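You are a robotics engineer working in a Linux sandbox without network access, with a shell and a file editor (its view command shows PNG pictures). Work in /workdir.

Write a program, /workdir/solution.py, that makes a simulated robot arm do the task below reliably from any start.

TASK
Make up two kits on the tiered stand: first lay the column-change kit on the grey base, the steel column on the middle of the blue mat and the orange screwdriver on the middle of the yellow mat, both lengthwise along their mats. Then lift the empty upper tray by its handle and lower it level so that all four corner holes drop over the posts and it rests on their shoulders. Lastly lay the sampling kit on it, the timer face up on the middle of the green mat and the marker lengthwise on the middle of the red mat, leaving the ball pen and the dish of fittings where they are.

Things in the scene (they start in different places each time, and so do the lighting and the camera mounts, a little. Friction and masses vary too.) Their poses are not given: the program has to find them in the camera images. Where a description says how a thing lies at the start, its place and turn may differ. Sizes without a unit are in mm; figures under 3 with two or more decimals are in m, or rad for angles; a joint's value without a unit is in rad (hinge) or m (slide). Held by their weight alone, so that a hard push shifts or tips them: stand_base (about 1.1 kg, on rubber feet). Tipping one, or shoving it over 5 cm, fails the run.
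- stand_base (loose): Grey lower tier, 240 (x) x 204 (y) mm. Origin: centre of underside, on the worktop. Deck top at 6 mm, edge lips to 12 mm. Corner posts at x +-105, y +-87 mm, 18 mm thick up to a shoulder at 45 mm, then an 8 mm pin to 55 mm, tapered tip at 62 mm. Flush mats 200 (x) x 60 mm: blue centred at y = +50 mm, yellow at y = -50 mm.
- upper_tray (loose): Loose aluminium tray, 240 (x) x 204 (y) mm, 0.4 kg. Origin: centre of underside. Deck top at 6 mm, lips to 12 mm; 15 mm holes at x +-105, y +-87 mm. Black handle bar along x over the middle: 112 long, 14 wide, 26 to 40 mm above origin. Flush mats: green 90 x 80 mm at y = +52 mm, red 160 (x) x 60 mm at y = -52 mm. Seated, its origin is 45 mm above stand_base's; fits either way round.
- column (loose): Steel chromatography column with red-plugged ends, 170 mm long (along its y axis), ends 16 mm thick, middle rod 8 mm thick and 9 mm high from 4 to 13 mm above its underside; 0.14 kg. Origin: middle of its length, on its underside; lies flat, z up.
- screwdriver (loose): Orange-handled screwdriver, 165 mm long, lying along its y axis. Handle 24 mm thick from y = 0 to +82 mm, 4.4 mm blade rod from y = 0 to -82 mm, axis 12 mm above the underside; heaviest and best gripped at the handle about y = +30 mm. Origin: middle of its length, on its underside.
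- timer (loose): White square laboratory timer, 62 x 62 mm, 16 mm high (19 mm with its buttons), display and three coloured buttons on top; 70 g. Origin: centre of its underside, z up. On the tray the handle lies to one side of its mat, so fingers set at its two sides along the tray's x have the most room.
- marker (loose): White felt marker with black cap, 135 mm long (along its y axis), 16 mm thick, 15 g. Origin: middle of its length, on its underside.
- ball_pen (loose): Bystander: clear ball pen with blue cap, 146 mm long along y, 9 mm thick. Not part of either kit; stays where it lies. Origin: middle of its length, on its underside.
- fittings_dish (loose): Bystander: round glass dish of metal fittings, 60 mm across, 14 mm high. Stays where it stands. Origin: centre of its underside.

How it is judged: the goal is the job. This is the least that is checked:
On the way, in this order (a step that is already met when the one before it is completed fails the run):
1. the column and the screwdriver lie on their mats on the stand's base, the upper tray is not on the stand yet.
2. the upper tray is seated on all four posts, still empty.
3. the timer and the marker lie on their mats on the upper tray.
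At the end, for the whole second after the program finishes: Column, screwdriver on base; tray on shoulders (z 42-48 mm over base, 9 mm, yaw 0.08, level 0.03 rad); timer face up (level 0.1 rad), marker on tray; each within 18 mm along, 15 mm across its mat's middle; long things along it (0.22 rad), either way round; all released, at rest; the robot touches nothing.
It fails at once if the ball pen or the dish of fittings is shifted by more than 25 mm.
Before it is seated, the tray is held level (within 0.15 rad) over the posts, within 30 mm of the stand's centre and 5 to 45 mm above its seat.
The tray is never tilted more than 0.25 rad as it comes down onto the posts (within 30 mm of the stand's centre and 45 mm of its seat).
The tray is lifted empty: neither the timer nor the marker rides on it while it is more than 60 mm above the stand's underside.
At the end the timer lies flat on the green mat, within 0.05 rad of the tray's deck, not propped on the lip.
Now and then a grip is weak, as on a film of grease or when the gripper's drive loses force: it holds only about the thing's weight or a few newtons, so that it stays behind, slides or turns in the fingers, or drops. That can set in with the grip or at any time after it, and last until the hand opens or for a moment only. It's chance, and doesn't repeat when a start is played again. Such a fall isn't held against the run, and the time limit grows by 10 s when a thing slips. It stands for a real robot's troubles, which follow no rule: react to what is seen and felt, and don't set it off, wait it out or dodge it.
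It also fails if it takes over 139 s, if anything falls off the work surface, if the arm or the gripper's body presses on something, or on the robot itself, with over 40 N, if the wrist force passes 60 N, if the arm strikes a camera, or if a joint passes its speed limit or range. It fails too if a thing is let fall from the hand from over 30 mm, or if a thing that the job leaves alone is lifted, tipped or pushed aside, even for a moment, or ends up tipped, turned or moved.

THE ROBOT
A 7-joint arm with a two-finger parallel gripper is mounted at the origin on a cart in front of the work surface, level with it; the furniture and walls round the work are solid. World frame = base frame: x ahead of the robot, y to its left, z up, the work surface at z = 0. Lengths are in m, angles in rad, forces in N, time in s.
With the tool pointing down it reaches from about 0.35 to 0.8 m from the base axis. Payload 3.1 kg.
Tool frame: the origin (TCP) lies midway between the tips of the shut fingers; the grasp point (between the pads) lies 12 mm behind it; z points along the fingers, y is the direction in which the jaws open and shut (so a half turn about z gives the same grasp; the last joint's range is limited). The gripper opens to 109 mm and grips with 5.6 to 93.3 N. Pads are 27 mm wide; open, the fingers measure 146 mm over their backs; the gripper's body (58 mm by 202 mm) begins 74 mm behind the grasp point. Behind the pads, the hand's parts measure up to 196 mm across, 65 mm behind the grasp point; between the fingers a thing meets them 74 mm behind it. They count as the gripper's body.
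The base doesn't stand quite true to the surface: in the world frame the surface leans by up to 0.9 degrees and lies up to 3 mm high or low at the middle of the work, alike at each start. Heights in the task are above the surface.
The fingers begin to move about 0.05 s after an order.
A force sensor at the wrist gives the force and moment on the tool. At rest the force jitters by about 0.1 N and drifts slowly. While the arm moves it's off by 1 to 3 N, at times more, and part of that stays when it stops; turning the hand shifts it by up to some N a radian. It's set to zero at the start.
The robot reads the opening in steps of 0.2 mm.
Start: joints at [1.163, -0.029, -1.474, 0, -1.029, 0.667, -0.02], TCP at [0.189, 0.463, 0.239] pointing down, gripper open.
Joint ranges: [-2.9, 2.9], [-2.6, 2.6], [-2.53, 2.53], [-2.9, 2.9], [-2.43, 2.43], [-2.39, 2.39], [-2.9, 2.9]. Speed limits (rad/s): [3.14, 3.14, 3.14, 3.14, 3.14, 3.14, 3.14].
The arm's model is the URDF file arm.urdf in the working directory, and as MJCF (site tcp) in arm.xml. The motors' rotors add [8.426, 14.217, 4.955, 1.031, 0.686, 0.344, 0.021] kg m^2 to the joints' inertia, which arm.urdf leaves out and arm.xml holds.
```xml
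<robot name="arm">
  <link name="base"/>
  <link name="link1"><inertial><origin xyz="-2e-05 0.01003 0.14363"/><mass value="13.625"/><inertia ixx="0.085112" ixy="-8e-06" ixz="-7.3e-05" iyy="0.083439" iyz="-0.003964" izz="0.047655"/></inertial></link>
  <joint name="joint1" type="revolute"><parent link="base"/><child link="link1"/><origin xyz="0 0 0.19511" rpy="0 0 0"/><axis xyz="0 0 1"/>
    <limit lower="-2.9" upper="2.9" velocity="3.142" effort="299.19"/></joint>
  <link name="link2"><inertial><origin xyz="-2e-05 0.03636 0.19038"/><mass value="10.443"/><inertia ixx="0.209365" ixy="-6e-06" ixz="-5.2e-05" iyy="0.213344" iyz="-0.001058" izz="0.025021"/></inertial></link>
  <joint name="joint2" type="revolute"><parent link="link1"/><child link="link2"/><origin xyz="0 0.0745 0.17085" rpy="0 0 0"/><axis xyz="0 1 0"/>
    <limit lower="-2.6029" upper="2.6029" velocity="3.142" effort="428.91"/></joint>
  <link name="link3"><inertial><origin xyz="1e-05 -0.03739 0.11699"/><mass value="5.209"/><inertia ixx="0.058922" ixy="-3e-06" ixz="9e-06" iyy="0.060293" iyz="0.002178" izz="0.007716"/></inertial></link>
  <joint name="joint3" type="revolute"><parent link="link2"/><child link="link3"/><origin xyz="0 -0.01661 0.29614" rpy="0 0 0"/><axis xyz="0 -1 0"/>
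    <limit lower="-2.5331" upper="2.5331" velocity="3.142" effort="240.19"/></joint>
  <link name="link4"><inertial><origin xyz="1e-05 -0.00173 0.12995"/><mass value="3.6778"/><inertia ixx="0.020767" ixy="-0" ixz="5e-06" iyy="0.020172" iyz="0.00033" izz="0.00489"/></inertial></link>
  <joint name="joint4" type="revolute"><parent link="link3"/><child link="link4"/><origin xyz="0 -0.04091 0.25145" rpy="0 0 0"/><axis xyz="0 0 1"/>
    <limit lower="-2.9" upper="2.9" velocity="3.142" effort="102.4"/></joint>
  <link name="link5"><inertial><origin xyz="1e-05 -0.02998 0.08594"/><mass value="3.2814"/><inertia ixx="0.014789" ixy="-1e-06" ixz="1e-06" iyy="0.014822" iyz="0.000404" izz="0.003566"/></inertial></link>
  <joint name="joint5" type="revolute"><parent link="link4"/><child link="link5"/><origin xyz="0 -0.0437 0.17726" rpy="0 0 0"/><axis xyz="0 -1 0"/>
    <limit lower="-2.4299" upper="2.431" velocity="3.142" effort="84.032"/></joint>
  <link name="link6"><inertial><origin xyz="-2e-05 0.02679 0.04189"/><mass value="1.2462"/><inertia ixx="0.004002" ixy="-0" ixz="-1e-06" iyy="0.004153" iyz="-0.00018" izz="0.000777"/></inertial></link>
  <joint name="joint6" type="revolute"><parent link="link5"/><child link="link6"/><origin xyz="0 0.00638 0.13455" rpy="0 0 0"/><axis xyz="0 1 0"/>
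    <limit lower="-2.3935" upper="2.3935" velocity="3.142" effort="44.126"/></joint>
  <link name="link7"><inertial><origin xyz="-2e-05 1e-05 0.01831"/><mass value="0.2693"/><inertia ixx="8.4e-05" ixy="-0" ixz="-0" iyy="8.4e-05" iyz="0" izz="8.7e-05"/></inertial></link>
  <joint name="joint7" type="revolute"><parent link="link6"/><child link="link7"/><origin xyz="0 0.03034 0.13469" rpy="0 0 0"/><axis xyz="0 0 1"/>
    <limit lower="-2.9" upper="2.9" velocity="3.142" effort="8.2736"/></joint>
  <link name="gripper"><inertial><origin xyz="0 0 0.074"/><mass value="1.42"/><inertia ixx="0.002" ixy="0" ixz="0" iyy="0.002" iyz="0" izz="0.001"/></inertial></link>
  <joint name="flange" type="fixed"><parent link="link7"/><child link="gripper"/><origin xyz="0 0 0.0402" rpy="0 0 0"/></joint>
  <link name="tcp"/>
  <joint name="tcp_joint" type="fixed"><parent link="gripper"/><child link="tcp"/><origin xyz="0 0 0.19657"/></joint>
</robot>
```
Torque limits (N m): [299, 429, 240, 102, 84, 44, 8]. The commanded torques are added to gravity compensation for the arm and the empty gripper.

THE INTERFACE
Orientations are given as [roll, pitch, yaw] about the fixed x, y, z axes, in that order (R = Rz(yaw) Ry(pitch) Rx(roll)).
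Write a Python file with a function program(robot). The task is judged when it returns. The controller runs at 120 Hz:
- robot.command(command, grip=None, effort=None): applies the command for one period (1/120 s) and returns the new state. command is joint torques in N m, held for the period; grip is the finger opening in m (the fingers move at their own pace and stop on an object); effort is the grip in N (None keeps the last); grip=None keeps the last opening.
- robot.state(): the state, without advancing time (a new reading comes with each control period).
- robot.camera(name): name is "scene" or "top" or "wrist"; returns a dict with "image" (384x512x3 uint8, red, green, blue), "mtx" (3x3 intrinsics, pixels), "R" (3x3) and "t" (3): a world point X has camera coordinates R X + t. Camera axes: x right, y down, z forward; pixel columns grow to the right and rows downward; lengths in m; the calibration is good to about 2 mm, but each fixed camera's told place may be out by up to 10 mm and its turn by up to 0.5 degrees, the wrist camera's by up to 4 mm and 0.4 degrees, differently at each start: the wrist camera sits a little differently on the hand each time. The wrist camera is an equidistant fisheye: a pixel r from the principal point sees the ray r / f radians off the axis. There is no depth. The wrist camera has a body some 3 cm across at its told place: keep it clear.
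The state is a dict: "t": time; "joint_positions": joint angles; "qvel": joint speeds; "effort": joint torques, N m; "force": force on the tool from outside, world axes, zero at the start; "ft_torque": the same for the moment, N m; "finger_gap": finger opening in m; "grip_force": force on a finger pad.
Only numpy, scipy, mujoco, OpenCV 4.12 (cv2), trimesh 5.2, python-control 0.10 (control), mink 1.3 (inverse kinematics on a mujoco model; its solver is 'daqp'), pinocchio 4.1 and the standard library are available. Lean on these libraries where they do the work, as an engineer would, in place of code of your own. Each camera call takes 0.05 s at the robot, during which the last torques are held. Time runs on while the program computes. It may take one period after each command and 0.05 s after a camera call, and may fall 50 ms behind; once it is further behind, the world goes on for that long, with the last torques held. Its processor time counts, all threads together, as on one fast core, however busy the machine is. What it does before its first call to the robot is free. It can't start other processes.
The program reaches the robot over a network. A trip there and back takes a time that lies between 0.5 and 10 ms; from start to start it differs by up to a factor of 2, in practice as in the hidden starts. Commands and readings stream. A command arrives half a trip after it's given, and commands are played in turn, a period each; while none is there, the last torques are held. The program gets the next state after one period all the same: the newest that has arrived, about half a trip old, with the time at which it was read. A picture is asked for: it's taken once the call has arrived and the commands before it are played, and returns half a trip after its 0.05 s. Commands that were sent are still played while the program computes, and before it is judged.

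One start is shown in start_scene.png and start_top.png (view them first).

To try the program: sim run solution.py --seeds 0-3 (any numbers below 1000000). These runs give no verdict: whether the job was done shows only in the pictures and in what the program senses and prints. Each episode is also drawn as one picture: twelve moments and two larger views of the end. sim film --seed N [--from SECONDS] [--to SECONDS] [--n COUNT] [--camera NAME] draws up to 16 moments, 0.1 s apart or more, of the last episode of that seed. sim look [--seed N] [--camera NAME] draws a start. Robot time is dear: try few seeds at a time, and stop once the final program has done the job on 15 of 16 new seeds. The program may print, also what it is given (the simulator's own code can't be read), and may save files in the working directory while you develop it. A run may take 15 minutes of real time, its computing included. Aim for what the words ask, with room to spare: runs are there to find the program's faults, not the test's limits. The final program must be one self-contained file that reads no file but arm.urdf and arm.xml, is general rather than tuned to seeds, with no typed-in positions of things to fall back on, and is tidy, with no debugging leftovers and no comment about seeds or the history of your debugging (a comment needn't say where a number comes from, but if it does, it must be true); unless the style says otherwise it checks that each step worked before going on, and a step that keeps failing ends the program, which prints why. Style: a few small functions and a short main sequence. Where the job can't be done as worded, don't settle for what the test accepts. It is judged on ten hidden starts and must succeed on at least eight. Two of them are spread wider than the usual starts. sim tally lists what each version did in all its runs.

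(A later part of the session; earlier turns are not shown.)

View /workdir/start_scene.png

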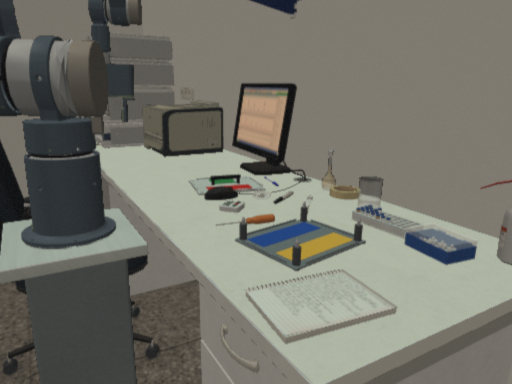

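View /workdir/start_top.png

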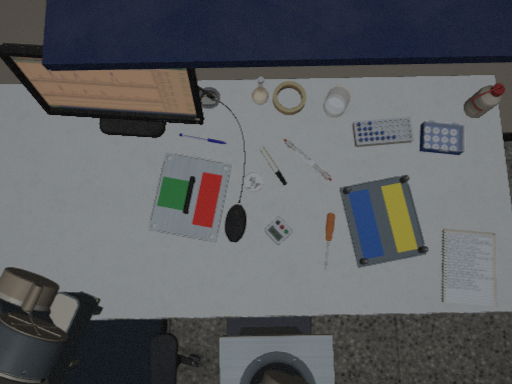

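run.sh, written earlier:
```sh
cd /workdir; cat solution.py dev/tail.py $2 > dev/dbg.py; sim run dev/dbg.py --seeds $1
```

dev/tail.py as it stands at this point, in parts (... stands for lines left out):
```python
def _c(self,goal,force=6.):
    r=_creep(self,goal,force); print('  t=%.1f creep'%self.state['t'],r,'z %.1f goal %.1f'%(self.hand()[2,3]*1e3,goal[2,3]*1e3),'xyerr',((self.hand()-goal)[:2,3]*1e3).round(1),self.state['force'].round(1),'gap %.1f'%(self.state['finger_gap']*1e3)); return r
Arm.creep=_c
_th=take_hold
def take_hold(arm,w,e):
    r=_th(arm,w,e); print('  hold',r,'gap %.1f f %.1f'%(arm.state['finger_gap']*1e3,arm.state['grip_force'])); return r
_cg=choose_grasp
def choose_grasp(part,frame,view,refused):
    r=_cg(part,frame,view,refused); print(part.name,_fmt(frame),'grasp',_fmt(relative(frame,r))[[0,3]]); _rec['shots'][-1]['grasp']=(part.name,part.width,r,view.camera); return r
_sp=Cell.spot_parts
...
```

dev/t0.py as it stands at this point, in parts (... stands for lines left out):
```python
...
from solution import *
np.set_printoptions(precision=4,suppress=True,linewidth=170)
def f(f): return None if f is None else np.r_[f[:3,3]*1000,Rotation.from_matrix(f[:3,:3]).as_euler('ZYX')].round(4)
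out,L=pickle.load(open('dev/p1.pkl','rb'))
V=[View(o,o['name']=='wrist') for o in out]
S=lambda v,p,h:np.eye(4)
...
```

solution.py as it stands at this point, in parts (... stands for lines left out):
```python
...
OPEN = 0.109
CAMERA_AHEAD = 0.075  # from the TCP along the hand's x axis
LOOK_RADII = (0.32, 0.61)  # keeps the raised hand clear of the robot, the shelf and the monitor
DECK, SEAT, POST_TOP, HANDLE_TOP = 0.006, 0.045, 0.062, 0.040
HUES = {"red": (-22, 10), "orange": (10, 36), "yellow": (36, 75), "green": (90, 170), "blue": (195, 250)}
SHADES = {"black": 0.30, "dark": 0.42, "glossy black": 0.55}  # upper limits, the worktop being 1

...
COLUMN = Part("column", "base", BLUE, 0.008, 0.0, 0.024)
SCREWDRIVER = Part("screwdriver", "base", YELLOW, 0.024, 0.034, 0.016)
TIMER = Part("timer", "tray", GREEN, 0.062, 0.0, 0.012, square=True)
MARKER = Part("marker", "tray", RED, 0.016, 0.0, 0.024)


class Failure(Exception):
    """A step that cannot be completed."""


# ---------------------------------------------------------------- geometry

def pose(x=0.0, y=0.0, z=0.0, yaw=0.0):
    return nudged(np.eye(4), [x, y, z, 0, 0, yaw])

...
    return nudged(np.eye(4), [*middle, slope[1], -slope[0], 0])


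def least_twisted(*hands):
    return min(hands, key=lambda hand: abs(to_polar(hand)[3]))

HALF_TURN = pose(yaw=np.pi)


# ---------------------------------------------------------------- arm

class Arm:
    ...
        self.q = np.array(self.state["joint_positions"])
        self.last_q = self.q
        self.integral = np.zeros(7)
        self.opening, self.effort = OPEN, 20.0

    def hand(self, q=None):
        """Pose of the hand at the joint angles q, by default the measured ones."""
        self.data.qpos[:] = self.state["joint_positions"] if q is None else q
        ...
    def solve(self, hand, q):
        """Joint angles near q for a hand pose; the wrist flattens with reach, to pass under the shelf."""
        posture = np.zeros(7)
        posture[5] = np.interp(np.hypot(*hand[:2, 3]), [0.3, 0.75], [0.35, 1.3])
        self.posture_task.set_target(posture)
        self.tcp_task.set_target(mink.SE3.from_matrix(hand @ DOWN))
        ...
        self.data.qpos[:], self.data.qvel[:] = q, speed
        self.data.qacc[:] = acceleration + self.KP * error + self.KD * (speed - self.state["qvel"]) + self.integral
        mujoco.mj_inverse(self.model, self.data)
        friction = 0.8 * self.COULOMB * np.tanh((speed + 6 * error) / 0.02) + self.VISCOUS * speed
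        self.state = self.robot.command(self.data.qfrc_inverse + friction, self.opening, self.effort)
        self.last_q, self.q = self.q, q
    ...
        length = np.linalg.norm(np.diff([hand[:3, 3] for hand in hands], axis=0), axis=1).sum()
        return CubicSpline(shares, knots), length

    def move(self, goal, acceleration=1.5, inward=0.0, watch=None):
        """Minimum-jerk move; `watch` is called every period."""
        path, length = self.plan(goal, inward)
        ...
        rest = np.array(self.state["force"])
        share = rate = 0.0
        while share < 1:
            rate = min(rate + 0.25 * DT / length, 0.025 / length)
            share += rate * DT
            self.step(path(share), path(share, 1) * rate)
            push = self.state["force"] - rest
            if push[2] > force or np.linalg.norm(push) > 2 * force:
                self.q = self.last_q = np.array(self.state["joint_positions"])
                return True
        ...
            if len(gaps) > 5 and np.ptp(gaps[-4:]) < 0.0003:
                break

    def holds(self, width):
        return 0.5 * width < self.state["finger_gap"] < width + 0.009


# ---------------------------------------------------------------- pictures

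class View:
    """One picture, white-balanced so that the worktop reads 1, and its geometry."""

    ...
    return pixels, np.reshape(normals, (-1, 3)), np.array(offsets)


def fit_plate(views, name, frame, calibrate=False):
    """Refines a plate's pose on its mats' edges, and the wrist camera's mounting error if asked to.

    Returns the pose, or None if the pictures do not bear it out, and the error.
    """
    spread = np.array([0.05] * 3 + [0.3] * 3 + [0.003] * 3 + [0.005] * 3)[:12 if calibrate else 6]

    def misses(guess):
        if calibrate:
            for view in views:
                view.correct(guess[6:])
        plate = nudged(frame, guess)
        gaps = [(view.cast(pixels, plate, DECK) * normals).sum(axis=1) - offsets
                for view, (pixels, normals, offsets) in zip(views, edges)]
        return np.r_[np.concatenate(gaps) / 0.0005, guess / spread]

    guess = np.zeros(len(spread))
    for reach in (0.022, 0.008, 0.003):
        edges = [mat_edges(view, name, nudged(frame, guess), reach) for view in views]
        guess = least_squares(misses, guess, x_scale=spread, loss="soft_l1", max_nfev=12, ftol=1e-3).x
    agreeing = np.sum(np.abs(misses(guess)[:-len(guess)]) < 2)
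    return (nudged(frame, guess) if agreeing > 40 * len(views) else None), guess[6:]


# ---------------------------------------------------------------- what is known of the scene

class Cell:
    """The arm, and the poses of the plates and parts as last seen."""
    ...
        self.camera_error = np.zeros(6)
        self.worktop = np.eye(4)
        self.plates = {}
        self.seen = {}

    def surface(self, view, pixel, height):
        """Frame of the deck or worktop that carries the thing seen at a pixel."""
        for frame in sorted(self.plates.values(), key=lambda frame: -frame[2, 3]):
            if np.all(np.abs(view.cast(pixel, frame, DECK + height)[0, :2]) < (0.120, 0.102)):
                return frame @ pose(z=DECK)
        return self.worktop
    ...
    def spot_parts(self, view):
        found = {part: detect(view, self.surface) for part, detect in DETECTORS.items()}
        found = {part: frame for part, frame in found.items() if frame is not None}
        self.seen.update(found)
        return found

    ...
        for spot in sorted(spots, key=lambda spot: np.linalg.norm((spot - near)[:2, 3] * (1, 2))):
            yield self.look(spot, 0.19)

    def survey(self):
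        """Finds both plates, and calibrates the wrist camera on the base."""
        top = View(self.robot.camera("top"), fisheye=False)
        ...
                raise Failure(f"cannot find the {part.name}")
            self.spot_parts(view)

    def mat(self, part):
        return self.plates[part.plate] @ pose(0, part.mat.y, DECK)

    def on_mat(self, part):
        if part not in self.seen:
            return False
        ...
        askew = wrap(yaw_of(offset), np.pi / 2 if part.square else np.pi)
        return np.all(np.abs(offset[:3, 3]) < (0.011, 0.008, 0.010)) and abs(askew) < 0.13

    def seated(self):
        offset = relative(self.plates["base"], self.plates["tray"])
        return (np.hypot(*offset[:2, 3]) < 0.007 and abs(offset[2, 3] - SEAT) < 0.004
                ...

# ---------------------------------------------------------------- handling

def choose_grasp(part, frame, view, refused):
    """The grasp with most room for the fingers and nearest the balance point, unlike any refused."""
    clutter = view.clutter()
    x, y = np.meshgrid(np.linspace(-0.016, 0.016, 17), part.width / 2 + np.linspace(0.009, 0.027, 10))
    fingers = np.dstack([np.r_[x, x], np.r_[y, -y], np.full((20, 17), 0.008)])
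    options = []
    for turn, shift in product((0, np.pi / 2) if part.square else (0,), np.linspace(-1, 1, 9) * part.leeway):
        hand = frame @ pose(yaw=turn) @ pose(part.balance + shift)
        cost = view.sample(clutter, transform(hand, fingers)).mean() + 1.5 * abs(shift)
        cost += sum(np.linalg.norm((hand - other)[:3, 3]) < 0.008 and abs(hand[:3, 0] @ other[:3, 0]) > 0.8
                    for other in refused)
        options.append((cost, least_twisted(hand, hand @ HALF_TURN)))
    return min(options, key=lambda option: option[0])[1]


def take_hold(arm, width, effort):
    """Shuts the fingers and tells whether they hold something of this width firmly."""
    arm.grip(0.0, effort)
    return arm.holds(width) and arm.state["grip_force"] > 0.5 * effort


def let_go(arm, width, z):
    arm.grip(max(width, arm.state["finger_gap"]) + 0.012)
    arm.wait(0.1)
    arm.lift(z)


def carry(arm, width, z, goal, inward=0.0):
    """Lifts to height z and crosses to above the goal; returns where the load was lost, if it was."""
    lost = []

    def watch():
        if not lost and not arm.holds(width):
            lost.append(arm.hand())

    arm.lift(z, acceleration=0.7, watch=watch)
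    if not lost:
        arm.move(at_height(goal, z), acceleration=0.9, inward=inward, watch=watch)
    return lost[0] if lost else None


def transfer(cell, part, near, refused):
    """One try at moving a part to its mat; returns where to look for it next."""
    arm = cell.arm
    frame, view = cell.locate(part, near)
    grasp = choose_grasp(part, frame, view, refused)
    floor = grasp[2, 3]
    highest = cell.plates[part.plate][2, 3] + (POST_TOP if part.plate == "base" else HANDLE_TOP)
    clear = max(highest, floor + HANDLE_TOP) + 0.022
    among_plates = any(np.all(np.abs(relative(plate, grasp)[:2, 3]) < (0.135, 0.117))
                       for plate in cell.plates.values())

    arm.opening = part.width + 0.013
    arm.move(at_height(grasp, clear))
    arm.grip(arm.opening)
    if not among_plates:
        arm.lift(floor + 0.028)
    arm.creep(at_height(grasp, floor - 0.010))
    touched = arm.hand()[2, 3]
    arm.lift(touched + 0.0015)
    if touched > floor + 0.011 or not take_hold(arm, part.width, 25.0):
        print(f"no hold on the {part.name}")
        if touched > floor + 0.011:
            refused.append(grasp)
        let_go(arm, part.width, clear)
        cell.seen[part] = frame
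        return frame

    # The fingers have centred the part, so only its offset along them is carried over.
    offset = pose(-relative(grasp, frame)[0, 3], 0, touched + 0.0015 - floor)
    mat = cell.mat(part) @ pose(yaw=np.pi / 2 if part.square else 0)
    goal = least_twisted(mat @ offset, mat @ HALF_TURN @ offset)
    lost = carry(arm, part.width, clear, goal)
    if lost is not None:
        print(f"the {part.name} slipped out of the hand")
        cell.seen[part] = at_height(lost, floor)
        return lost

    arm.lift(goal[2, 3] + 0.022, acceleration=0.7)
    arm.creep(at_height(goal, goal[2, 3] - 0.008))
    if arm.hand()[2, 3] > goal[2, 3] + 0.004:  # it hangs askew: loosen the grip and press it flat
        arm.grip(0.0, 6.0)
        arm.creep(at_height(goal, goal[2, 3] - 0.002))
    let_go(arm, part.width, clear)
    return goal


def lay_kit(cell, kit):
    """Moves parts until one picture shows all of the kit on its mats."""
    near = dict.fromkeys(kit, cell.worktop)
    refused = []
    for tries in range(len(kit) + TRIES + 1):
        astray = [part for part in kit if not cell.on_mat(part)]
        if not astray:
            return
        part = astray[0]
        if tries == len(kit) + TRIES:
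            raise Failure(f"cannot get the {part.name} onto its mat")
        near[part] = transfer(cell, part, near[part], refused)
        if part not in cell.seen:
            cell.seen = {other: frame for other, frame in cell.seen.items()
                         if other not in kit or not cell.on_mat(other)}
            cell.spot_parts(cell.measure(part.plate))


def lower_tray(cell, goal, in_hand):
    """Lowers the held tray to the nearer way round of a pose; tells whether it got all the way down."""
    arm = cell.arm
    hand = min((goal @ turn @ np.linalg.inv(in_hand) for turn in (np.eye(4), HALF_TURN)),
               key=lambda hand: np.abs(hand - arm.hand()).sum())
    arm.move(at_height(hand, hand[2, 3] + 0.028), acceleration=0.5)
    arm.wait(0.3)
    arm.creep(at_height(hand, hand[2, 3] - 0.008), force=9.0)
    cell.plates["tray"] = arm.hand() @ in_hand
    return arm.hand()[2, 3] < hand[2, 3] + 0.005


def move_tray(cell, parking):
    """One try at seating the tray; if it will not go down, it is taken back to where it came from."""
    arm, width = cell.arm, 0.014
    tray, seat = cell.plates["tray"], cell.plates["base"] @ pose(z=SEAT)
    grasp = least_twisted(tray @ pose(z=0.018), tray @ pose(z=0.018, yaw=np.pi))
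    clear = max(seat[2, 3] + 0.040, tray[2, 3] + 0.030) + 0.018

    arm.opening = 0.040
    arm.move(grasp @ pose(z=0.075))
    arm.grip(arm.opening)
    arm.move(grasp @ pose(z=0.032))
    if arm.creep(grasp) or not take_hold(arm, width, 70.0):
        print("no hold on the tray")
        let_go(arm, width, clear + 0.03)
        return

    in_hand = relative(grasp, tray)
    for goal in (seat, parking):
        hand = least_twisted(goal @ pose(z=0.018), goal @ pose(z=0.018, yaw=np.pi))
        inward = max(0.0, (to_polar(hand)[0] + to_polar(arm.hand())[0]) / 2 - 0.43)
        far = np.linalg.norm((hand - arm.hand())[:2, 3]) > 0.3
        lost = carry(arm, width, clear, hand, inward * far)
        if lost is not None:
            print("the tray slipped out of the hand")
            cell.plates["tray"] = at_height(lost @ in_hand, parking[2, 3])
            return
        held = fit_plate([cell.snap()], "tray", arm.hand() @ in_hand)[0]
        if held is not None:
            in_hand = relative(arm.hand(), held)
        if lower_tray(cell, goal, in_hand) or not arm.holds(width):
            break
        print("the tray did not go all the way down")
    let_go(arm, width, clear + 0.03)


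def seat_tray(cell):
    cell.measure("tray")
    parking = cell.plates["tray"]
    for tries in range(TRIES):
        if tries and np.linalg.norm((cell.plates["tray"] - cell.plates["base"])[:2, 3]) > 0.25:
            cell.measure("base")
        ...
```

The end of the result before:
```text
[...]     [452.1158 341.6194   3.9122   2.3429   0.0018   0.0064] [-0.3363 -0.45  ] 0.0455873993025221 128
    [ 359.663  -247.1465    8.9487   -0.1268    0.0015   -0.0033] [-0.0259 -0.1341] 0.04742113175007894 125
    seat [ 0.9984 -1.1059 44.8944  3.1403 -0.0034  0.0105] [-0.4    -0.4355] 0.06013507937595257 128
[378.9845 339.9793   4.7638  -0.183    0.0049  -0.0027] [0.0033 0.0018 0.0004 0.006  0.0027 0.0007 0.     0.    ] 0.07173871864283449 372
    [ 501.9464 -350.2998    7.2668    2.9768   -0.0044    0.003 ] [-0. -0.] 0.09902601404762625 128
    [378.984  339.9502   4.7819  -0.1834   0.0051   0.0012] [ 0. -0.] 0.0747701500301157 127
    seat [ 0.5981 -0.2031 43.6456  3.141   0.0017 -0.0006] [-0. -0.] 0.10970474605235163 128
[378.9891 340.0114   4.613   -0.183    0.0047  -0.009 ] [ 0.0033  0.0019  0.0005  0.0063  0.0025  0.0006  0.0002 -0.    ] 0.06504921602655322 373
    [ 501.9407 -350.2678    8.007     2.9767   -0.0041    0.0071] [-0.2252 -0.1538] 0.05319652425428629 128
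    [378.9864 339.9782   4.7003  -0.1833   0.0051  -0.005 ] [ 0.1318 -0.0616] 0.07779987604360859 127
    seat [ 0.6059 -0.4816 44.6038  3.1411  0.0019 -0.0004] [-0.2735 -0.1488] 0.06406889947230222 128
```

```bash
cd /workdir; python3 - <<'E'
s=open('solution.py').read()
def R(a,b):
    global s
    assert s.count(a)==1,a
    s=s.replace(a,b)
def between(a,b,new):
    global s
    i=s.index(a); j=s.index(b,i) if b else len(s)
    s=s[:i]+new+s[j:]
R('''    """A step that cannot be completed."""
''','''    """A step that cannot be completed."""


class Slipped(Exception):
    """The fingers have shut on nothing while they carried a load."""
''')
R('''MARKER = Part("marker", "tray", RED, 0.016, 0.0, 0.024)
''','''MARKER = Part("marker", "tray", RED, 0.016, 0.0, 0.024)
BASE_KIT, TRAY_KIT = (COLUMN, SCREWDRIVER), (TIMER, MARKER)
''')
R('''DECK, SEAT, POST_TOP, HANDLE_TOP = 0.006, 0.045, 0.062, 0.040
''','''DECK, SEAT, POST_TOP, HANDLE_TOP, HANDLE_WIDTH = 0.006, 0.045, 0.062, 0.040, 0.014
HALF_PLATE = np.array([0.120, 0.102])
''')
R('< (0.120, 0.102))','< HALF_PLATE)')
between('def least_twisted(','# ---------------------------------------------------------------- arm','''def either_way(frame):
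    return frame, frame @ pose(yaw=np.pi)


def least_twisted(hands):
    """The hand pose that turns the last joint least; far out on the left, one with the camera off the monitor."""
    def turn(hand):
        radius, bearing, _, twist = to_polar(hand)[:4]
        return abs(twist + (1.0 if radius > 0.69 and bearing > 0.08 else 0.0))

    return min(hands, key=turn)


''')
R('[0.3, 0.75], [0.35, 1.3]','[0.2, 0.75], [0.14, 1.3]')
R('speed + 6 * error','speed + 4 * error')
R('''        self.opening, self.effort = OPEN, 20.0
''','''        self.opening, self.effort = OPEN, 20.0
        self.loaded = False
''')
between('    def move(self','    def lift(','''    def dropped(self):
        return self.loaded and self.state["finger_gap"] < 0.0025

    def move(self, goal, acceleration=1.5, inward=0.0):
        """Minimum-jerk move; it brakes and raises Slipped if the load is lost."""
        path, length = self.plan(goal, inward)
        turn = np.abs(path(np.linspace(0, 1, 9), 1)).max()
        seconds = max(0.3, length / 0.3, np.sqrt(5.8 * length / acceleration), turn / 1.05, np.sqrt(turn))
        u, pace = 0.0, 1.0
        while u < 1 and pace > 0:
            braking = 4.0 * self.dropped()
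            pace -= braking * DT
            u = min(u + pace * DT / seconds, 1.0)
            share = u ** 3 * (10 - 15 * u + 6 * u * u)
            slope = 30 * (u * (1 - u)) ** 2 / seconds
            rate = slope * pace
            change = 60 * u * (1 - u) * (1 - 2 * u) * (pace / seconds) ** 2 - slope * braking
            self.step(path(share), path(share, 1) * rate, path(share, 2) * rate ** 2 + path(share, 1) * change)
        if self.dropped():
            raise Slipped

''')
R('0.025 / length)','0.02 / length)')
R('''            push = self.state["force"] - rest
''','''            if self.dropped():
                raise Slipped
            push = self.state["force"] - rest
''')
between('''
    def holds(self''','''

# ---------------------------------------------------------------- pictures''','''
    def take_hold(self, width, effort):
        """Shuts the fingers and tells whether they hold something of this width firmly."""
        self.grip(0.0, effort)
        self.loaded = 0.6 * width < self.state["finger_gap"] < width + 0.009 and self.state["grip_force"] > effort / 2
        return self.loaded

    def let_go(self, z):
        """Opens the fingers a little, just clear of what they may be resting on, and rises to height z."""
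        self.loaded = False
        self.lift(self.hand()[2, 3] + 0.001)
        if self.opening == 0 and self.state["finger_gap"] > 0.0025:
            self.grip(min(self.state["finger_gap"] + 0.012, OPEN))
            self.wait(0.1)
        self.lift(z)
''')
between('def fit_plate(','# ---------------------------------------------------------------- what is','''def fit_plate(views, name, frame, calibrate=False):
    """Refines a plate's pose on its mats' edges, and the wrist camera's mounting error if asked to.

    Returns the pose, or None if the pictures do not bear it out, and the error. The unknowns are
    the pose's change, how far each mat's colour bleeds over its edges, and the mounting error.
    """
    spread = np.repeat([0.05, 0.3, 0.0005, 0.003, 0.005], [3, 3, 2, 3, 3])[:14 if calibrate else 8]

    def misses(guess):
        plate, gaps = nudged(frame, guess), []
        for view, (pixels, normals, offsets) in zip(views, edges):
            if calibrate:
                view.correct(guess[8:])
            points = view.cast(pixels, plate, DECK)
            gaps.append((points * normals).sum(axis=1) - offsets - np.where(points[:, 1] > 0, *guess[6:8]))
        return np.r_[np.concatenate(gaps) / 0.0004, guess / spread]

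    guess = np.zeros(len(spread))
    for reach in (0.022, 0.012, 0.005, 0.003):
        edges = [mat_edges(view, name, nudged(frame, guess), reach) for view in views]
        guess = least_squares(misses, guess, x_scale=spread, loss="soft_l1", max_nfev=15, ftol=1e-3).x
    agreeing = np.sum(np.abs(misses(guess)[:-len(guess)]) < 2)
    return (nudged(frame, guess) if agreeing > 45 * len(views) else None), guess[8:]


''')
R('self.seen = {}','self.hints = {}')
R('self.seen.update(found)','self.hints.update(found)')
between('    def survey(','    def mat(self','''    def search(self, name, near):
        for view in self.sweep(near):
            frame = detect_plate(view, name, self.surface)
            if frame is not None:
                return frame
        raise Failure(f"cannot find the {name}")

    def survey(self):
        """Finds both plates and the worktop, and calibrates the wrist camera on the base."""
        top = View(self.robot.camera("top"), fisheye=False)
        for name in MATS:
            frame = detect_plate(top, name, self.surface)
            self.plates[name] = self.search(name, self.arm.hand()) if frame is None else frame
        views = [self.look(self.plates["base"], height, twist)
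                 for height, twist in ((0.10, 1.4), (0.19, 0.0), (0.13, -1.4))]
        rough = detect_plate(views[1], "base", self.surface)
        base, self.camera_error = fit_plate(views, "base", self.plates["base"] if rough is None else rough, True)
        if base is None:
            raise Failure("cannot calibrate the wrist camera on the base's mats")
        self.plates["base"] = base
        self.measure("tray")
        self.worktop = plane_under(self.plates.values())

    def measure(self, name):
        """Looks at a plate, searching for it if it has moved, and notes its pose; returns the picture."""
        for _ in range(TRIES):
            guess = self.plates[name]
            view = self.look(guess, 0.16)
            rough = detect_plate(view, name, self.surface)
            frame = fit_plate([view], name, guess if rough is None else rough)[0]
            if frame is None:
                self.plates[name] = self.search(name, guess) if rough is None else rough
                continue
            self.plates[name] = frame
            if np.linalg.norm((frame - guess)[:3, 3]) < 0.04:
                return view
        raise Failure(f"cannot measure where the {name} is")

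    def locate(self, part):
        """Finds a part, searching for it if need be; returns its pose and a picture from close above."""
        sweep = self.sweep(self.hints.get(part, self.worktop))
        while True:
            if part in self.hints:
                view = self.look(self.hints.pop(part), 0.12)
                if part in self.spot_parts(view):
                    return self.hints[part], view
            view = next(sweep, None)
            if view is None:
                raise Failure(f"cannot find the {part.name}")
            self.spot_parts(view)

''')
between('    def on_mat(','    def seated(','''    def on_mat(self, part, frame):
        offset = relative(self.mat(part), frame)
        askew = wrap(yaw_of(offset), np.pi / 2 if part.square else np.pi)
        return np.all(np.abs(offset[:3, 3]) < (0.011, 0.008, 0.010)) and abs(askew) < 0.13

    def astray(self, kit):
        """The parts of a kit that a fresh picture does not show on their mats."""
        found = self.spot_parts(self.measure(kit[0].plate))
        return [part for part in kit if part not in found or not self.on_mat(part, found[part])]

''')
between('def choose_grasp(',None,'''def choose_grasp(part, frame, view, refused):
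    """The grasp with most room for the fingers and nearest the balance point, unlike any refused."""
    clutter = view.clutter()
    x, y = np.meshgrid(np.linspace(-0.016, 0.016, 17), part.width / 2 + np.linspace(0.009, 0.027, 10))
    fingers = np.dstack([np.r_[x, x], np.r_[y, -y], np.full((20, 17), 0.008)])
    options = []
    for turn, shift in product((0, np.pi / 2) if part.square else (0,), np.linspace(-1, 1, 9) * part.leeway):
        hand = frame @ pose(yaw=turn) @ pose(part.balance + shift)
        cost = view.sample(clutter, transform(hand, fingers)).mean() + 1.5 * abs(shift)
        cost += sum(np.linalg.norm((hand - other)[:3, 3]) < 0.014 and abs(hand[:3, 0] @ other[:3, 0]) > 0.8
                    for other in refused)
        options.append((cost, hand))
    return least_twisted(either_way(min(options, key=lambda option: option[0])[1]))


def pick(cell, part, grasp, clear, refused):
    """Feels for the ground with a finger on each side of the part, and grips just above it."""
    arm, floor = cell.arm, grasp[2, 3]
    arm.opening = part.width + 0.013
    arm.move(at_height(grasp, clear))
    arm.grip(arm.opening)
    if all(np.any(np.abs(relative(plate, grasp)[:2, 3]) > HALF_PLATE + 0.03) for plate in cell.plates.values()):
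        arm.lift(floor + 0.030)
    else:  # a post or the handle may be in the way
        arm.lift(min(clear, floor + POST_TOP + 0.008))
    arm.creep(at_height(grasp, floor - 0.010))
    touched = arm.hand()[2, 3]
    if touched > floor + 0.011:
        refused.append(grasp)
        return False
    arm.lift(touched + 0.002)
    return arm.take_hold(part.width, 25.0)


def place(arm, goal, clear):
    """Carries the held part over at the clear height and lowers it until it rests."""
    arm.lift(clear, acceleration=0.7)
    arm.move(at_height(goal, clear), acceleration=0.9)
    arm.lift(goal[2, 3] + 0.022, acceleration=0.7)
    arm.creep(at_height(goal, goal[2, 3] - 0.008))
    if arm.hand()[2, 3] > goal[2, 3] + 0.004:  # it hangs askew: loosen the grip and press it flat
        arm.grip(0.0, 6.0)
        arm.creep(at_height(goal, goal[2, 3] - 0.001))


def transfer(cell, part, refused):
    """One try at moving a part to its mat; tells whether it was put down there."""
    arm = cell.arm
    frame, view = cell.locate(part)
    grasp = choose_grasp(part, frame, view, refused)
    clear = 0.024 + max(cell.plates["base"][2, 3] + POST_TOP, cell.plates["tray"][2, 3] + HANDLE_TOP)
    placed = False
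    if pick(cell, part, grasp, clear, refused):
        # The fingers have centred the part, so only its offset along them is carried over.
        offset = pose(-relative(grasp, frame)[0, 3], 0, arm.hand()[2, 3] - grasp[2, 3])
        mat = cell.mat(part) @ pose(yaw=np.pi / 2 if part.square else 0)
        try:
            place(arm, least_twisted(way @ offset for way in either_way(mat)), clear)
            placed = True
        except Slipped:
            print(f"the {part.name} slipped out of the hand")
        cell.hints[part] = at_height(arm.hand(), mat[2, 3] if placed else frame[2, 3])
    else:
        print(f"no firm hold on the {part.name}")
    arm.let_go(clear)
    return placed


def lay_kit(cell, kit, astray):
    """Moves the parts that are astray until one picture shows all of the kit on its mats."""
    refused = []
    for _ in range(len(kit) + TRIES):
        if astray and transfer(cell, astray[0], refused):
            astray = cell.astray(kit)
    if astray:
        raise Failure(f"cannot get the {astray[0].name} onto its mat")


def set_tray_down(cell, goal, clear, in_hand):
    """Carries the held tray to a pose and lowers it level; tells whether it went all the way down."""
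    arm = cell.arm
    goal = least_twisted(way @ np.linalg.inv(in_hand) for way in either_way(goal)) @ in_hand
    arm.lift(clear, acceleration=0.6)
    inward = 0.0
    if np.linalg.norm((goal - arm.hand())[:2, 3]) > 0.3:  # cross on the near side, away from the pen and the dish
        inward = max(0.0, (to_polar(goal)[0] + to_polar(arm.hand())[0]) / 2 - 0.43)
    arm.move(at_height(goal @ np.linalg.inv(in_hand), clear), acceleration=0.8, inward=inward)

    seen = fit_plate([cell.snap()], "tray", arm.hand() @ in_hand)[0]  # it may have slid in the fingers
    if seen is not None:
        in_hand = relative(arm.hand(), seen)
    hand = goal @ np.linalg.inv(in_hand)
    arm.move(at_height(hand, hand[2, 3] + 0.028), acceleration=0.4)
    arm.wait(0.3)
    arm.creep(at_height(hand, hand[2, 3] - 0.008), force=9.0)
    return arm.hand()[2, 3] < hand[2, 3] + 0.005


def move_tray(cell, goals):
    """Takes the tray by its handle and leaves it at the first of the goals where it goes all the way down."""
    arm, tray = cell.arm, cell.plates["tray"]
    grasp = least_twisted(either_way(tray @ pose(z=0.017)))
    clear = cell.plates["base"][2, 3] + POST_TOP + 0.047 + 0.16 * np.sin(tilt_of(tray))
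    arm.opening = 0.040
    arm.move(grasp @ pose(z=0.075))
    arm.grip(arm.opening)
    arm.move(grasp @ pose(z=0.034))
    if arm.creep(grasp) or not arm.take_hold(HANDLE_WIDTH, 70.0):
        print("no firm hold on the tray")
    else:
        in_hand = relative(grasp, tray)
        try:
            for goal in goals:
                if set_tray_down(cell, goal, clear, in_hand):
                    break
                print("the tray did not go all the way down")
        except Slipped:
            print("the tray slipped out of the hand")
        cell.plates["tray"] = arm.hand() @ in_hand
        if arm.dropped():
            cell.plates["tray"] = along(cell.plates["tray"][:3, 3], cell.plates["tray"][:3, 0])
            cell.plates["tray"][2, 3] = tray[2, 3]
    arm.let_go(clear + 0.025)
    cell.measure("tray")


def seat_tray(cell):
    """Seats the tray. After a miss it is taken off the base, and the base and its kit are checked again."""
    cell.measure("tray")
    parking = cell.plates["tray"]
    for _ in range(TRIES + 1):
        if np.linalg.norm((cell.plates["tray"] - cell.plates["base"])[:2, 3]) < 0.27:
            move_tray(cell, [parking])
            continue
        if cell.plates["tray"] is not parking:
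            lay_kit(cell, BASE_KIT, cell.astray(BASE_KIT))
        move_tray(cell, [cell.plates["base"] @ pose(z=SEAT), parking])
        if cell.seated():
            return
    raise Failure("cannot seat the tray")


def program(robot):
    cell = Cell(robot)
    try:
        cell.survey()
        lay_kit(cell, BASE_KIT, astray=BASE_KIT)
        seat_tray(cell)
        lay_kit(cell, TRAY_KIT, astray=TRAY_KIT)
        if not cell.seated():
            raise Failure("the tray has come off its seat")
        print("both kits are made up")
    except Failure as failure:
        print(f"stopped: {failure}")
    cell.arm.wait(0.3)
''')
R('''        cell.plates["tray"] = arm.hand() @ in_hand
        if arm.dropped():
            cell.plates["tray"] = along(cell.plates["tray"][:3, 3], cell.plates["tray"][:3, 0])
            cell.plates["tray"][2, 3] = tray[2, 3]
''','''        left = arm.hand() @ in_hand
        cell.plates["tray"] = pose(*left[:2, 3], tray[2, 3], yaw_of(left)) if arm.dropped() else left
''')
open('solution.py','w').write(s)

t=open('dev/tail.py').read()
t=t.replace('_th=take_hold\n','_th=Arm.take_hold\n').replace("arm.state['grip_force'])); return r\n","arm.state['grip_force'])); return r\nArm.take_hold=take_hold\n")
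open('dev/tail.py','w').write(t)
E
for s in $(seq 30 69); do sim look --seed $s --camera top; done >/dev/null
cat > dev/t2.py <<'E'
import sys,pickle,glob; sys.path.insert(0,'.')
from solution import *
out,L=pickle.load(open('dev/p1.pkl','rb')); P=[]
for i in list(range(1,9))+list(range(10,70)):
    v=View(dict(out[0],image=cv2.imread(f'pics/look_{i}.png')[...,::-1]),False)
    r=[detect_plate(v,n,lambda *a:np.eye(4)) for n in MATS]
    if any(x is None for x in r): print(i,'miss',[x is None for x in r])
    else: P.append(np.r_[to_polar(r[0])[:2],to_polar(r[1])[:2],np.linalg.norm((r[0]-r[1])[:2,3])])
P=np.abs(P);print(P.min(0),P.max(0))
E
python3 dev/t2.py
cat > dev/inj.py <<'E'
import os
_plan=eval(open('dev/inj.txt').read()) if 0 else PLAN
_n={'k':0,'t':None}
_th2=Arm.take_hold
def _th3(arm,w,e):
    r=_th2(arm,w,e); _n['k']+=1; _n['t']=arm.state['t']+_plan[_n['k']] if _n['k'] in _plan else None; return r
Arm.take_hold=_th3
_st2=Arm.step
def _step2(self,q,speed=0.,acceleration=0.):
    o=self.opening
    if _n['t'] and _n['t']<self.state['t']<_n['t']+.3 and o==0:
        _n.setdefault(_n['k'],self.state['finger_gap']+.006); self.opening=_n[_n['k']]
    _st2(self,q,speed,acceleration); self.opening=o
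Arm.step=_step2
E
inj(){ (echo "PLAN=$1"; tail -n +2 dev/inj.py | sed 's/^_plan=.*/_plan=PLAN/') > dev/inj_now.py; bash dev/run.sh $2 dev/inj_now.py; }; declare -f inj > dev/inj.sh
inj '{1:1.9,4:2.3,6:2.0}' 23
```

```text
[0.39351758 0.4582645  0.39203784 0.44340953 0.49316911] [0.67440963 0.79666237 0.671916   0.82699095 0.74579513]
seed 23: ran (134.71 s, 1.43 s of it while the program computed)
  peaks (forces smoothed over 0.04 s; joint_speed as a share of its limit): {'wrist_N': 8.4, 'joint_speed': 0.62}
  printed:
      fit base [565.6231 270.1663   4.7856  -0.1582   0.0037  -0.0098] [ 0.0001  0.      0.      0.0032 -0.0033  0.0005] cpu 0.42
      fit tray [ 441.266  -320.1167    8.9737    1.1542    0.0088    0.001 ]  cpu 0.12
    column [671.6474  21.6894   5.8361  -2.3834   0.       0.    ] grasp [0.     3.1416]
      t=16.9 creep True z 2.3 goal -4.2 xyerr [0.  0.1] [-0.8  0.3  7.2] gap 20.9
      hold True gap 8.8 f 25.0
    the column slipped out of the hand
      on mat column [ 0.2516  2.0867 -0.0027  3.1301]
    column [574.1069 321.6152  10.2717   2.9719   0.       0.    ] grasp [0.     3.1416]
      t=26.8 creep True z 7.2 goal 0.3 xyerr [-0.   0.1] [-0.7 -0.1 11.4] gap 20.9
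      hold True gap 8.8 f 25.0
      t=30.5 creep True z 8.6 goal 0.9 xyerr [-0.  0.] [-1.3 -1.6 13.6] gap 8.8
      fit base [565.6056 270.1277   4.788   -0.158    0.0044  -0.0047]  cpu 0.08
      on mat column [ 0.6587  0.5022 -0.0012  3.138 ]
    screwdriver [ 660.2947 -109.5863    6.4097    0.8139    0.        0.    ] grasp [34. -0.]
      t=37.6 creep True z 2.9 goal -3.6 xyerr [-0.   0.1] [-2.1  0.1 20.1] gap 37.0
      hold True gap 22.7 f 25.0
      t=42.5 creep True z 9.1 goal 1.1 xyerr [ 0.  -0.1] [-0.8 -0.4  7.6] gap 22.7
      fit base [565.6235 270.1265   4.7701  -0.1581   0.0053  -0.0039]  cpu 0.10
      on mat column [ 0.6682  0.559  -0.      3.1382]
      on mat screwdriver [ 0.2138  0.4505 -0.2169 -0.0031]
      fit tray [ 441.2319 -320.0746    8.9729    1.1541    0.01      0.0003]  cpu 0.10
      t=50.4 creep False z 26.0 goal 26.0 xyerr [-0.1 -0. ] [-1.4 -0.5 -0.1] gap 40.0
      hold True gap 13.7 f 70.0
    the tray slipped out of the hand
      fit tray [537.498   97.8122  38.8552   2.983   -0.0746  -0.2088]  cpu 0.16
      fit tray [538.211   97.7918  39.2994   2.9848  -0.0671  -0.2078]  cpu 0.15
      seated? [  -0.1203 -174.6363   33.8398   -3.14     -0.0618   -0.2118]
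      t=59.6 creep False z 56.0 goal 55.9 xyerr [ 0. -0.] [-0.  -0.3  0.3] gap 40.0
      hold True gap 13.7 f 70.0
      fit tray [ 441.4921 -320.3169  131.4591    1.1521    0.0062    0.0009]  cpu 0.13
      t=66.0 creep True z 25.8 goal 17.8 xyerr [0.1 0.1] [-3.3 -0.7 27.3] gap 13.7
      fit tray [ 441.1752 -319.9597    8.9338    1.1541    0.0071    0.0018]  cpu 0.14
      fit base [565.4941 270.1039   4.7372  -0.1592   0.0038  -0.0043]  cpu 0.12
      on mat column [ 0.529   0.6391 -0.0004  3.1385]
      on mat screwdriver [ 0.3175  0.2348 -0.1567 -0.0038]
      t=75.3 creep False z 26.0 goal 25.9 xyerr [ 0.  -0.1] [-0.9 -0.2  0.1] gap 40.0
      hold True gap 13.7 f 70.0
    the tray slipped out of the hand
      fit tray None  cpu 0.05
      fit tray [452.8456  35.5136  33.3734   2.3768  -0.0305  -0.1311]  cpu 0.10
      seated? [ -74.1453 -249.6016   27.2736    2.5361   -0.0298   -0.1368]
      t=85.4 creep False z 50.3 goal 50.2 xyerr [-0.  0.] [-0.  -0.1  0. ] gap 40.0
      hold True gap 13.7 f 70.0
      fit tray [ 441.4283 -320.4492  118.527     1.1517    0.0076   -0.0009]  cpu 0.12
      t=91.6 creep True z 25.6 goal 17.5 xyerr [0.  0.1] [-3.   0.1 15.2] gap 13.7
      fit tray [ 441.2636 -320.0646    8.9632    1.1554    0.0078    0.0018]  cpu 0.10
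      fit base [565.4864 270.1137   4.7868  -0.1593   0.0037  -0.0055]  cpu 0.08
      on mat column [0.6406 0.5858 0.0027 3.1383]
      on mat screwdriver [ 0.2704  0.3074 -0.1553 -0.0042]
      t=100.8 creep False z 26.0 goal 26.0 xyerr [0.1 0. ] [-0.7 -0.   0.2] gap 40.0
      hold True gap 13.7 f 70.0
      fit tray [565.6577 270.9099  98.2196   2.9782  -0.0045   0.0036]  cpu 0.12
      t=107.0 creep True z 66.5 goal 58.6 xyerr [ 0. -0.] [-0.8 -0.9 11.2] gap 13.7
      fit tray [566.0087 270.196   49.6484   2.9832  -0.0051   0.0072]  cpu 0.14
      seated? [ 0.336  -0.0846 44.8633 -3.1407 -0.0014  0.0016]
    timer [447.3191 -14.8337   7.0683  -2.1294   0.       0.    ] grasp [0.     1.5708]
      t=113.6 creep True z 4.0 goal -2.9 xyerr [-0.1 -0. ] [ 0.   0.1 19.1] gap 75.0
      hold True gap 62.0 f 25.0
      t=118.5 creep True z 55.0 goal 46.8 xyerr [ 0.1 -0. ] [ 0.3 -0.6 10.7] gap 62.0
      fit tray [565.9786 270.1645  49.7139   2.9835  -0.0049   0.0026]  cpu 0.10
      on mat timer [-0.0528 -0.7818  0.0363  3.1382]
    marker [ 529.74   -129.1182    7.2872   -1.0431    0.        0.    ] grasp [ 0. -0.]
      t=125.7 creep True z 4.1 goal -2.7 xyerr [0.1 0.1] [-0.9 -0.3 22.8] gap 29.0
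      hold True gap 15.1 f 25.0
      t=130.9 creep True z 53.8 goal 46.3 xyerr [0.1 0. ] [-0.8 -1.2 10.7] gap 15.1
      fit tray [566.002  270.1854  49.6475   2.9836  -0.0041   0.0057]  cpu 0.09
      on mat timer [ 0.1987 -0.9289  0.0833 -3.1302]
      on mat marker [-0.6538  0.3301  0.1801  3.1336]
      seated? [ 0.3312 -0.0962 44.8624 -3.1404 -0.0004  0.0001]
    both kits are made up
    record 0391815b
seed 23 drawn, picture: /workdir/pics/film_7_23.png
1 run
```

View /workdir/pics/film_7_23.png

```bash
cd /workdir; . dev/inj.sh; inj '{2:1.7,5:1.75,7:1.6}' 26 | grep -v 'fit base'; inj '{3:2.75,6:1.3}' 16 | grep -v 'fit base'
```

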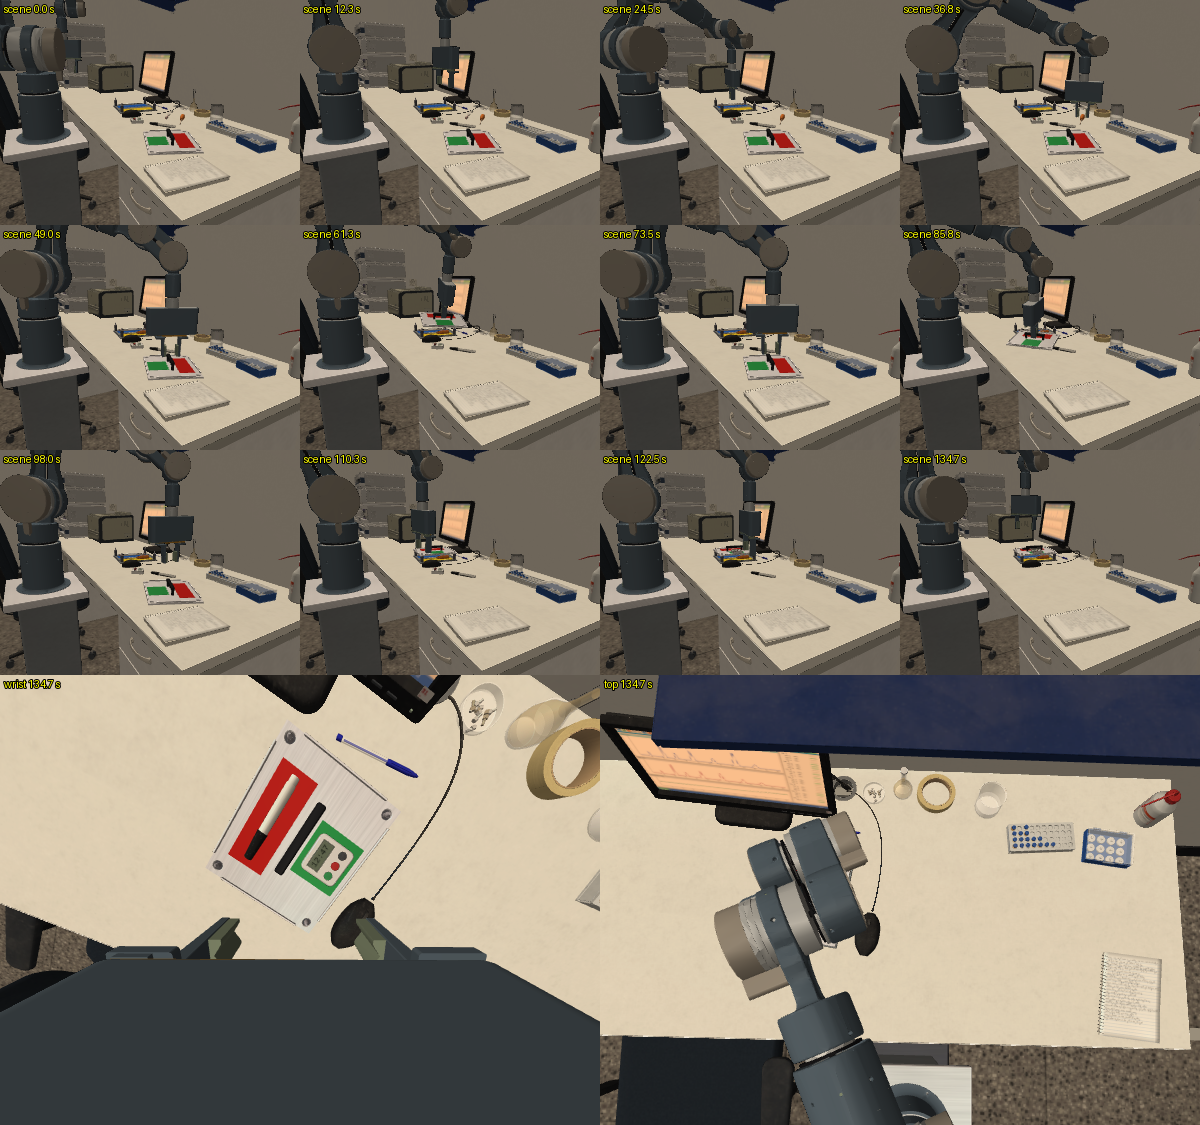

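```text
seed 26: stopped at 35.63 s: the arm or the gripper's body pressed on something with over 40 N (gripper body/arm wrist3 on monitor_c0) (35.63 s, 0.36 s of it while the program computed)
  peaks (forces smoothed over 0.04 s; joint_speed as a share of its limit): {'wrist_N': 40.65, 'joint_speed': 0.62}
  printed:
      fit tray [ 446.4932 -326.6083    6.7704    1.2279    0.0074    0.0016]  cpu 0.07
    column [481.8735   3.8002   4.6077   3.13     0.       0.    ] grasp [-0.      3.1416]
      t=13.7 creep True z 3.4 goal -5.4 xyerr [-0.1  0. ] [-1.4  0.7 20.9] gap 20.9
      hold True gap 8.8 f 25.0
      t=18.5 creep True z 10.0 goal 1.9 xyerr [ 0.1 -0. ] [-0.3 -0.6  5.1] gap 8.8
      on mat column [0.5765 0.5079 0.0024 3.1378]
    screwdriver [ 532.1352 -170.1355    5.2566   -0.3839    0.        0.    ] grasp [34. -0.]
      t=25.2 creep True z 4.4 goal -4.7 xyerr [0.1 0.2] [-1.8  1.3 20.9] gap 37.0
      hold True gap 22.7 f 25.0
    the screwdriver slipped out of the hand
      on mat column [0.3535 0.3773 0.0029 3.1389]
      on mat column [0.2321 0.5062 0.0023 3.1386]
      on mat column [-1.127   1.2482 -0.0013  3.1356]
    screwdriver [682.0434 226.5022   2.3838  -1.501    0.       0.    ] grasp [34. -0.]
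    record 0399dba5
seed 26 drawn, picture: /workdir/pics/film_8_26.png
1 run
seed 16: ran (70.63 s, 0.81 s of it while the program computed)
  peaks (forces smoothed over 0.04 s; joint_speed as a share of its limit): {'wrist_N': 7.83, 'joint_speed': 0.62}
  printed:
      fit tray [384.5465 380.3137   3.5593   1.9066   0.0058   0.0045]  cpu 0.09
    column [574.741   59.4551   5.0683  -2.2482   0.       0.    ] grasp [0.     3.1416]
      t=15.5 creep True z 2.5 goal -4.9 xyerr [0.  0.1] [-0.3 -0.7 10.1] gap 20.9
      hold True gap 8.8 f 25.0
      t=20.4 creep True z 12.9 goal 4.8 xyerr [0.1 0. ] [-2.   0.5 13.2] gap 8.8
      on mat column [ 0.9103 -0.268  -0.0016  3.1402]
    screwdriver [ 649.1547 -141.9004    6.1327   -0.3644    0.        0.    ] grasp [34.  0.]
      t=26.7 creep True z 3.6 goal -3.9 xyerr [0.  0.1] [-0.8  1.2 17.5] gap 37.0
      hold True gap 22.7 f 25.0
      t=31.5 creep True z 13.4 goal 5.4 xyerr [-0.1 -0.1] [-1.8  0.5 11.3] gap 22.7
      on mat column [ 0.9554 -0.1801  0.0006  3.1406]
      on mat screwdriver [ 0.1518 -0.0644 -0.2259 -0.0023]
      fit tray [384.5565 380.329    3.413    1.9073   0.0077   0.0073]  cpu 0.17
      t=39.3 creep False z 20.5 goal 20.4 xyerr [-0.3 -0.1] [-0.2  0.2 -0.2] gap 40.0
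      hold True gap 13.7 f 70.0
      fit tray [ 404.3046 -236.706    52.8521   -0.0552    0.0051   -0.0052]  cpu 0.20
    the tray slipped out of the hand
      fit tray [ 404.3357 -236.8264   52.8805   -0.0551    0.0041   -0.0079]  cpu 0.19
      fit tray [ 404.351  -236.8283   52.8807   -0.0554    0.0051   -0.0128]  cpu 0.20
      seated? [ 0.3367  1.4582 44.7638  0.0066 -0.0004 -0.0077]
    timer [422.7086 -25.5609   6.3112   2.2968   0.       0.    ] grasp [-0.     -1.5708]
      t=50.0 creep True z 3.9 goal -3.7 xyerr [0. 0.] [-2.   0.6 11.8] gap 75.0
      hold True gap 62.0 f 25.0
      t=55.4 creep True z 58.0 goal 49.7 xyerr [-0.1  0.1] [-2.   1.3 14.3] gap 62.0
      fit tray [ 404.3568 -236.8193   53.1226   -0.0555    0.0067   -0.0058]  cpu 0.19
      on mat timer [-0.191   0.3611  0.0802  0.013 ]
    marker [576.9997 -67.1495   5.7259  -2.9158   0.       0.    ] grasp [-0.      3.1416]
      t=62.1 creep True z 3.4 goal -4.3 xyerr [ 0. -0.] [-2.4  0.5 18.7] gap 29.0
      hold True gap 15.1 f 25.0
      t=66.9 creep True z 58.7 goal 50.9 xyerr [ 0.1 -0.1] [-1.  -0.1  5.9] gap 15.1
      fit tray [ 404.3662 -236.8548   53.0493   -0.055     0.0052   -0.002 ]  cpu 0.19
      on mat timer [-0.3508  0.4687  0.0282  0.0166]
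      on mat marker [ 0.6152 -0.1492 -0.2302  3.1369]
      seated? [ 0.3526  1.4319 44.9324  0.007  -0.0003  0.003 ]
    both kits are made up
    record 039c3e93
seed 16 drawn, picture: /workdir/pics/film_9_16.png
1 run
```

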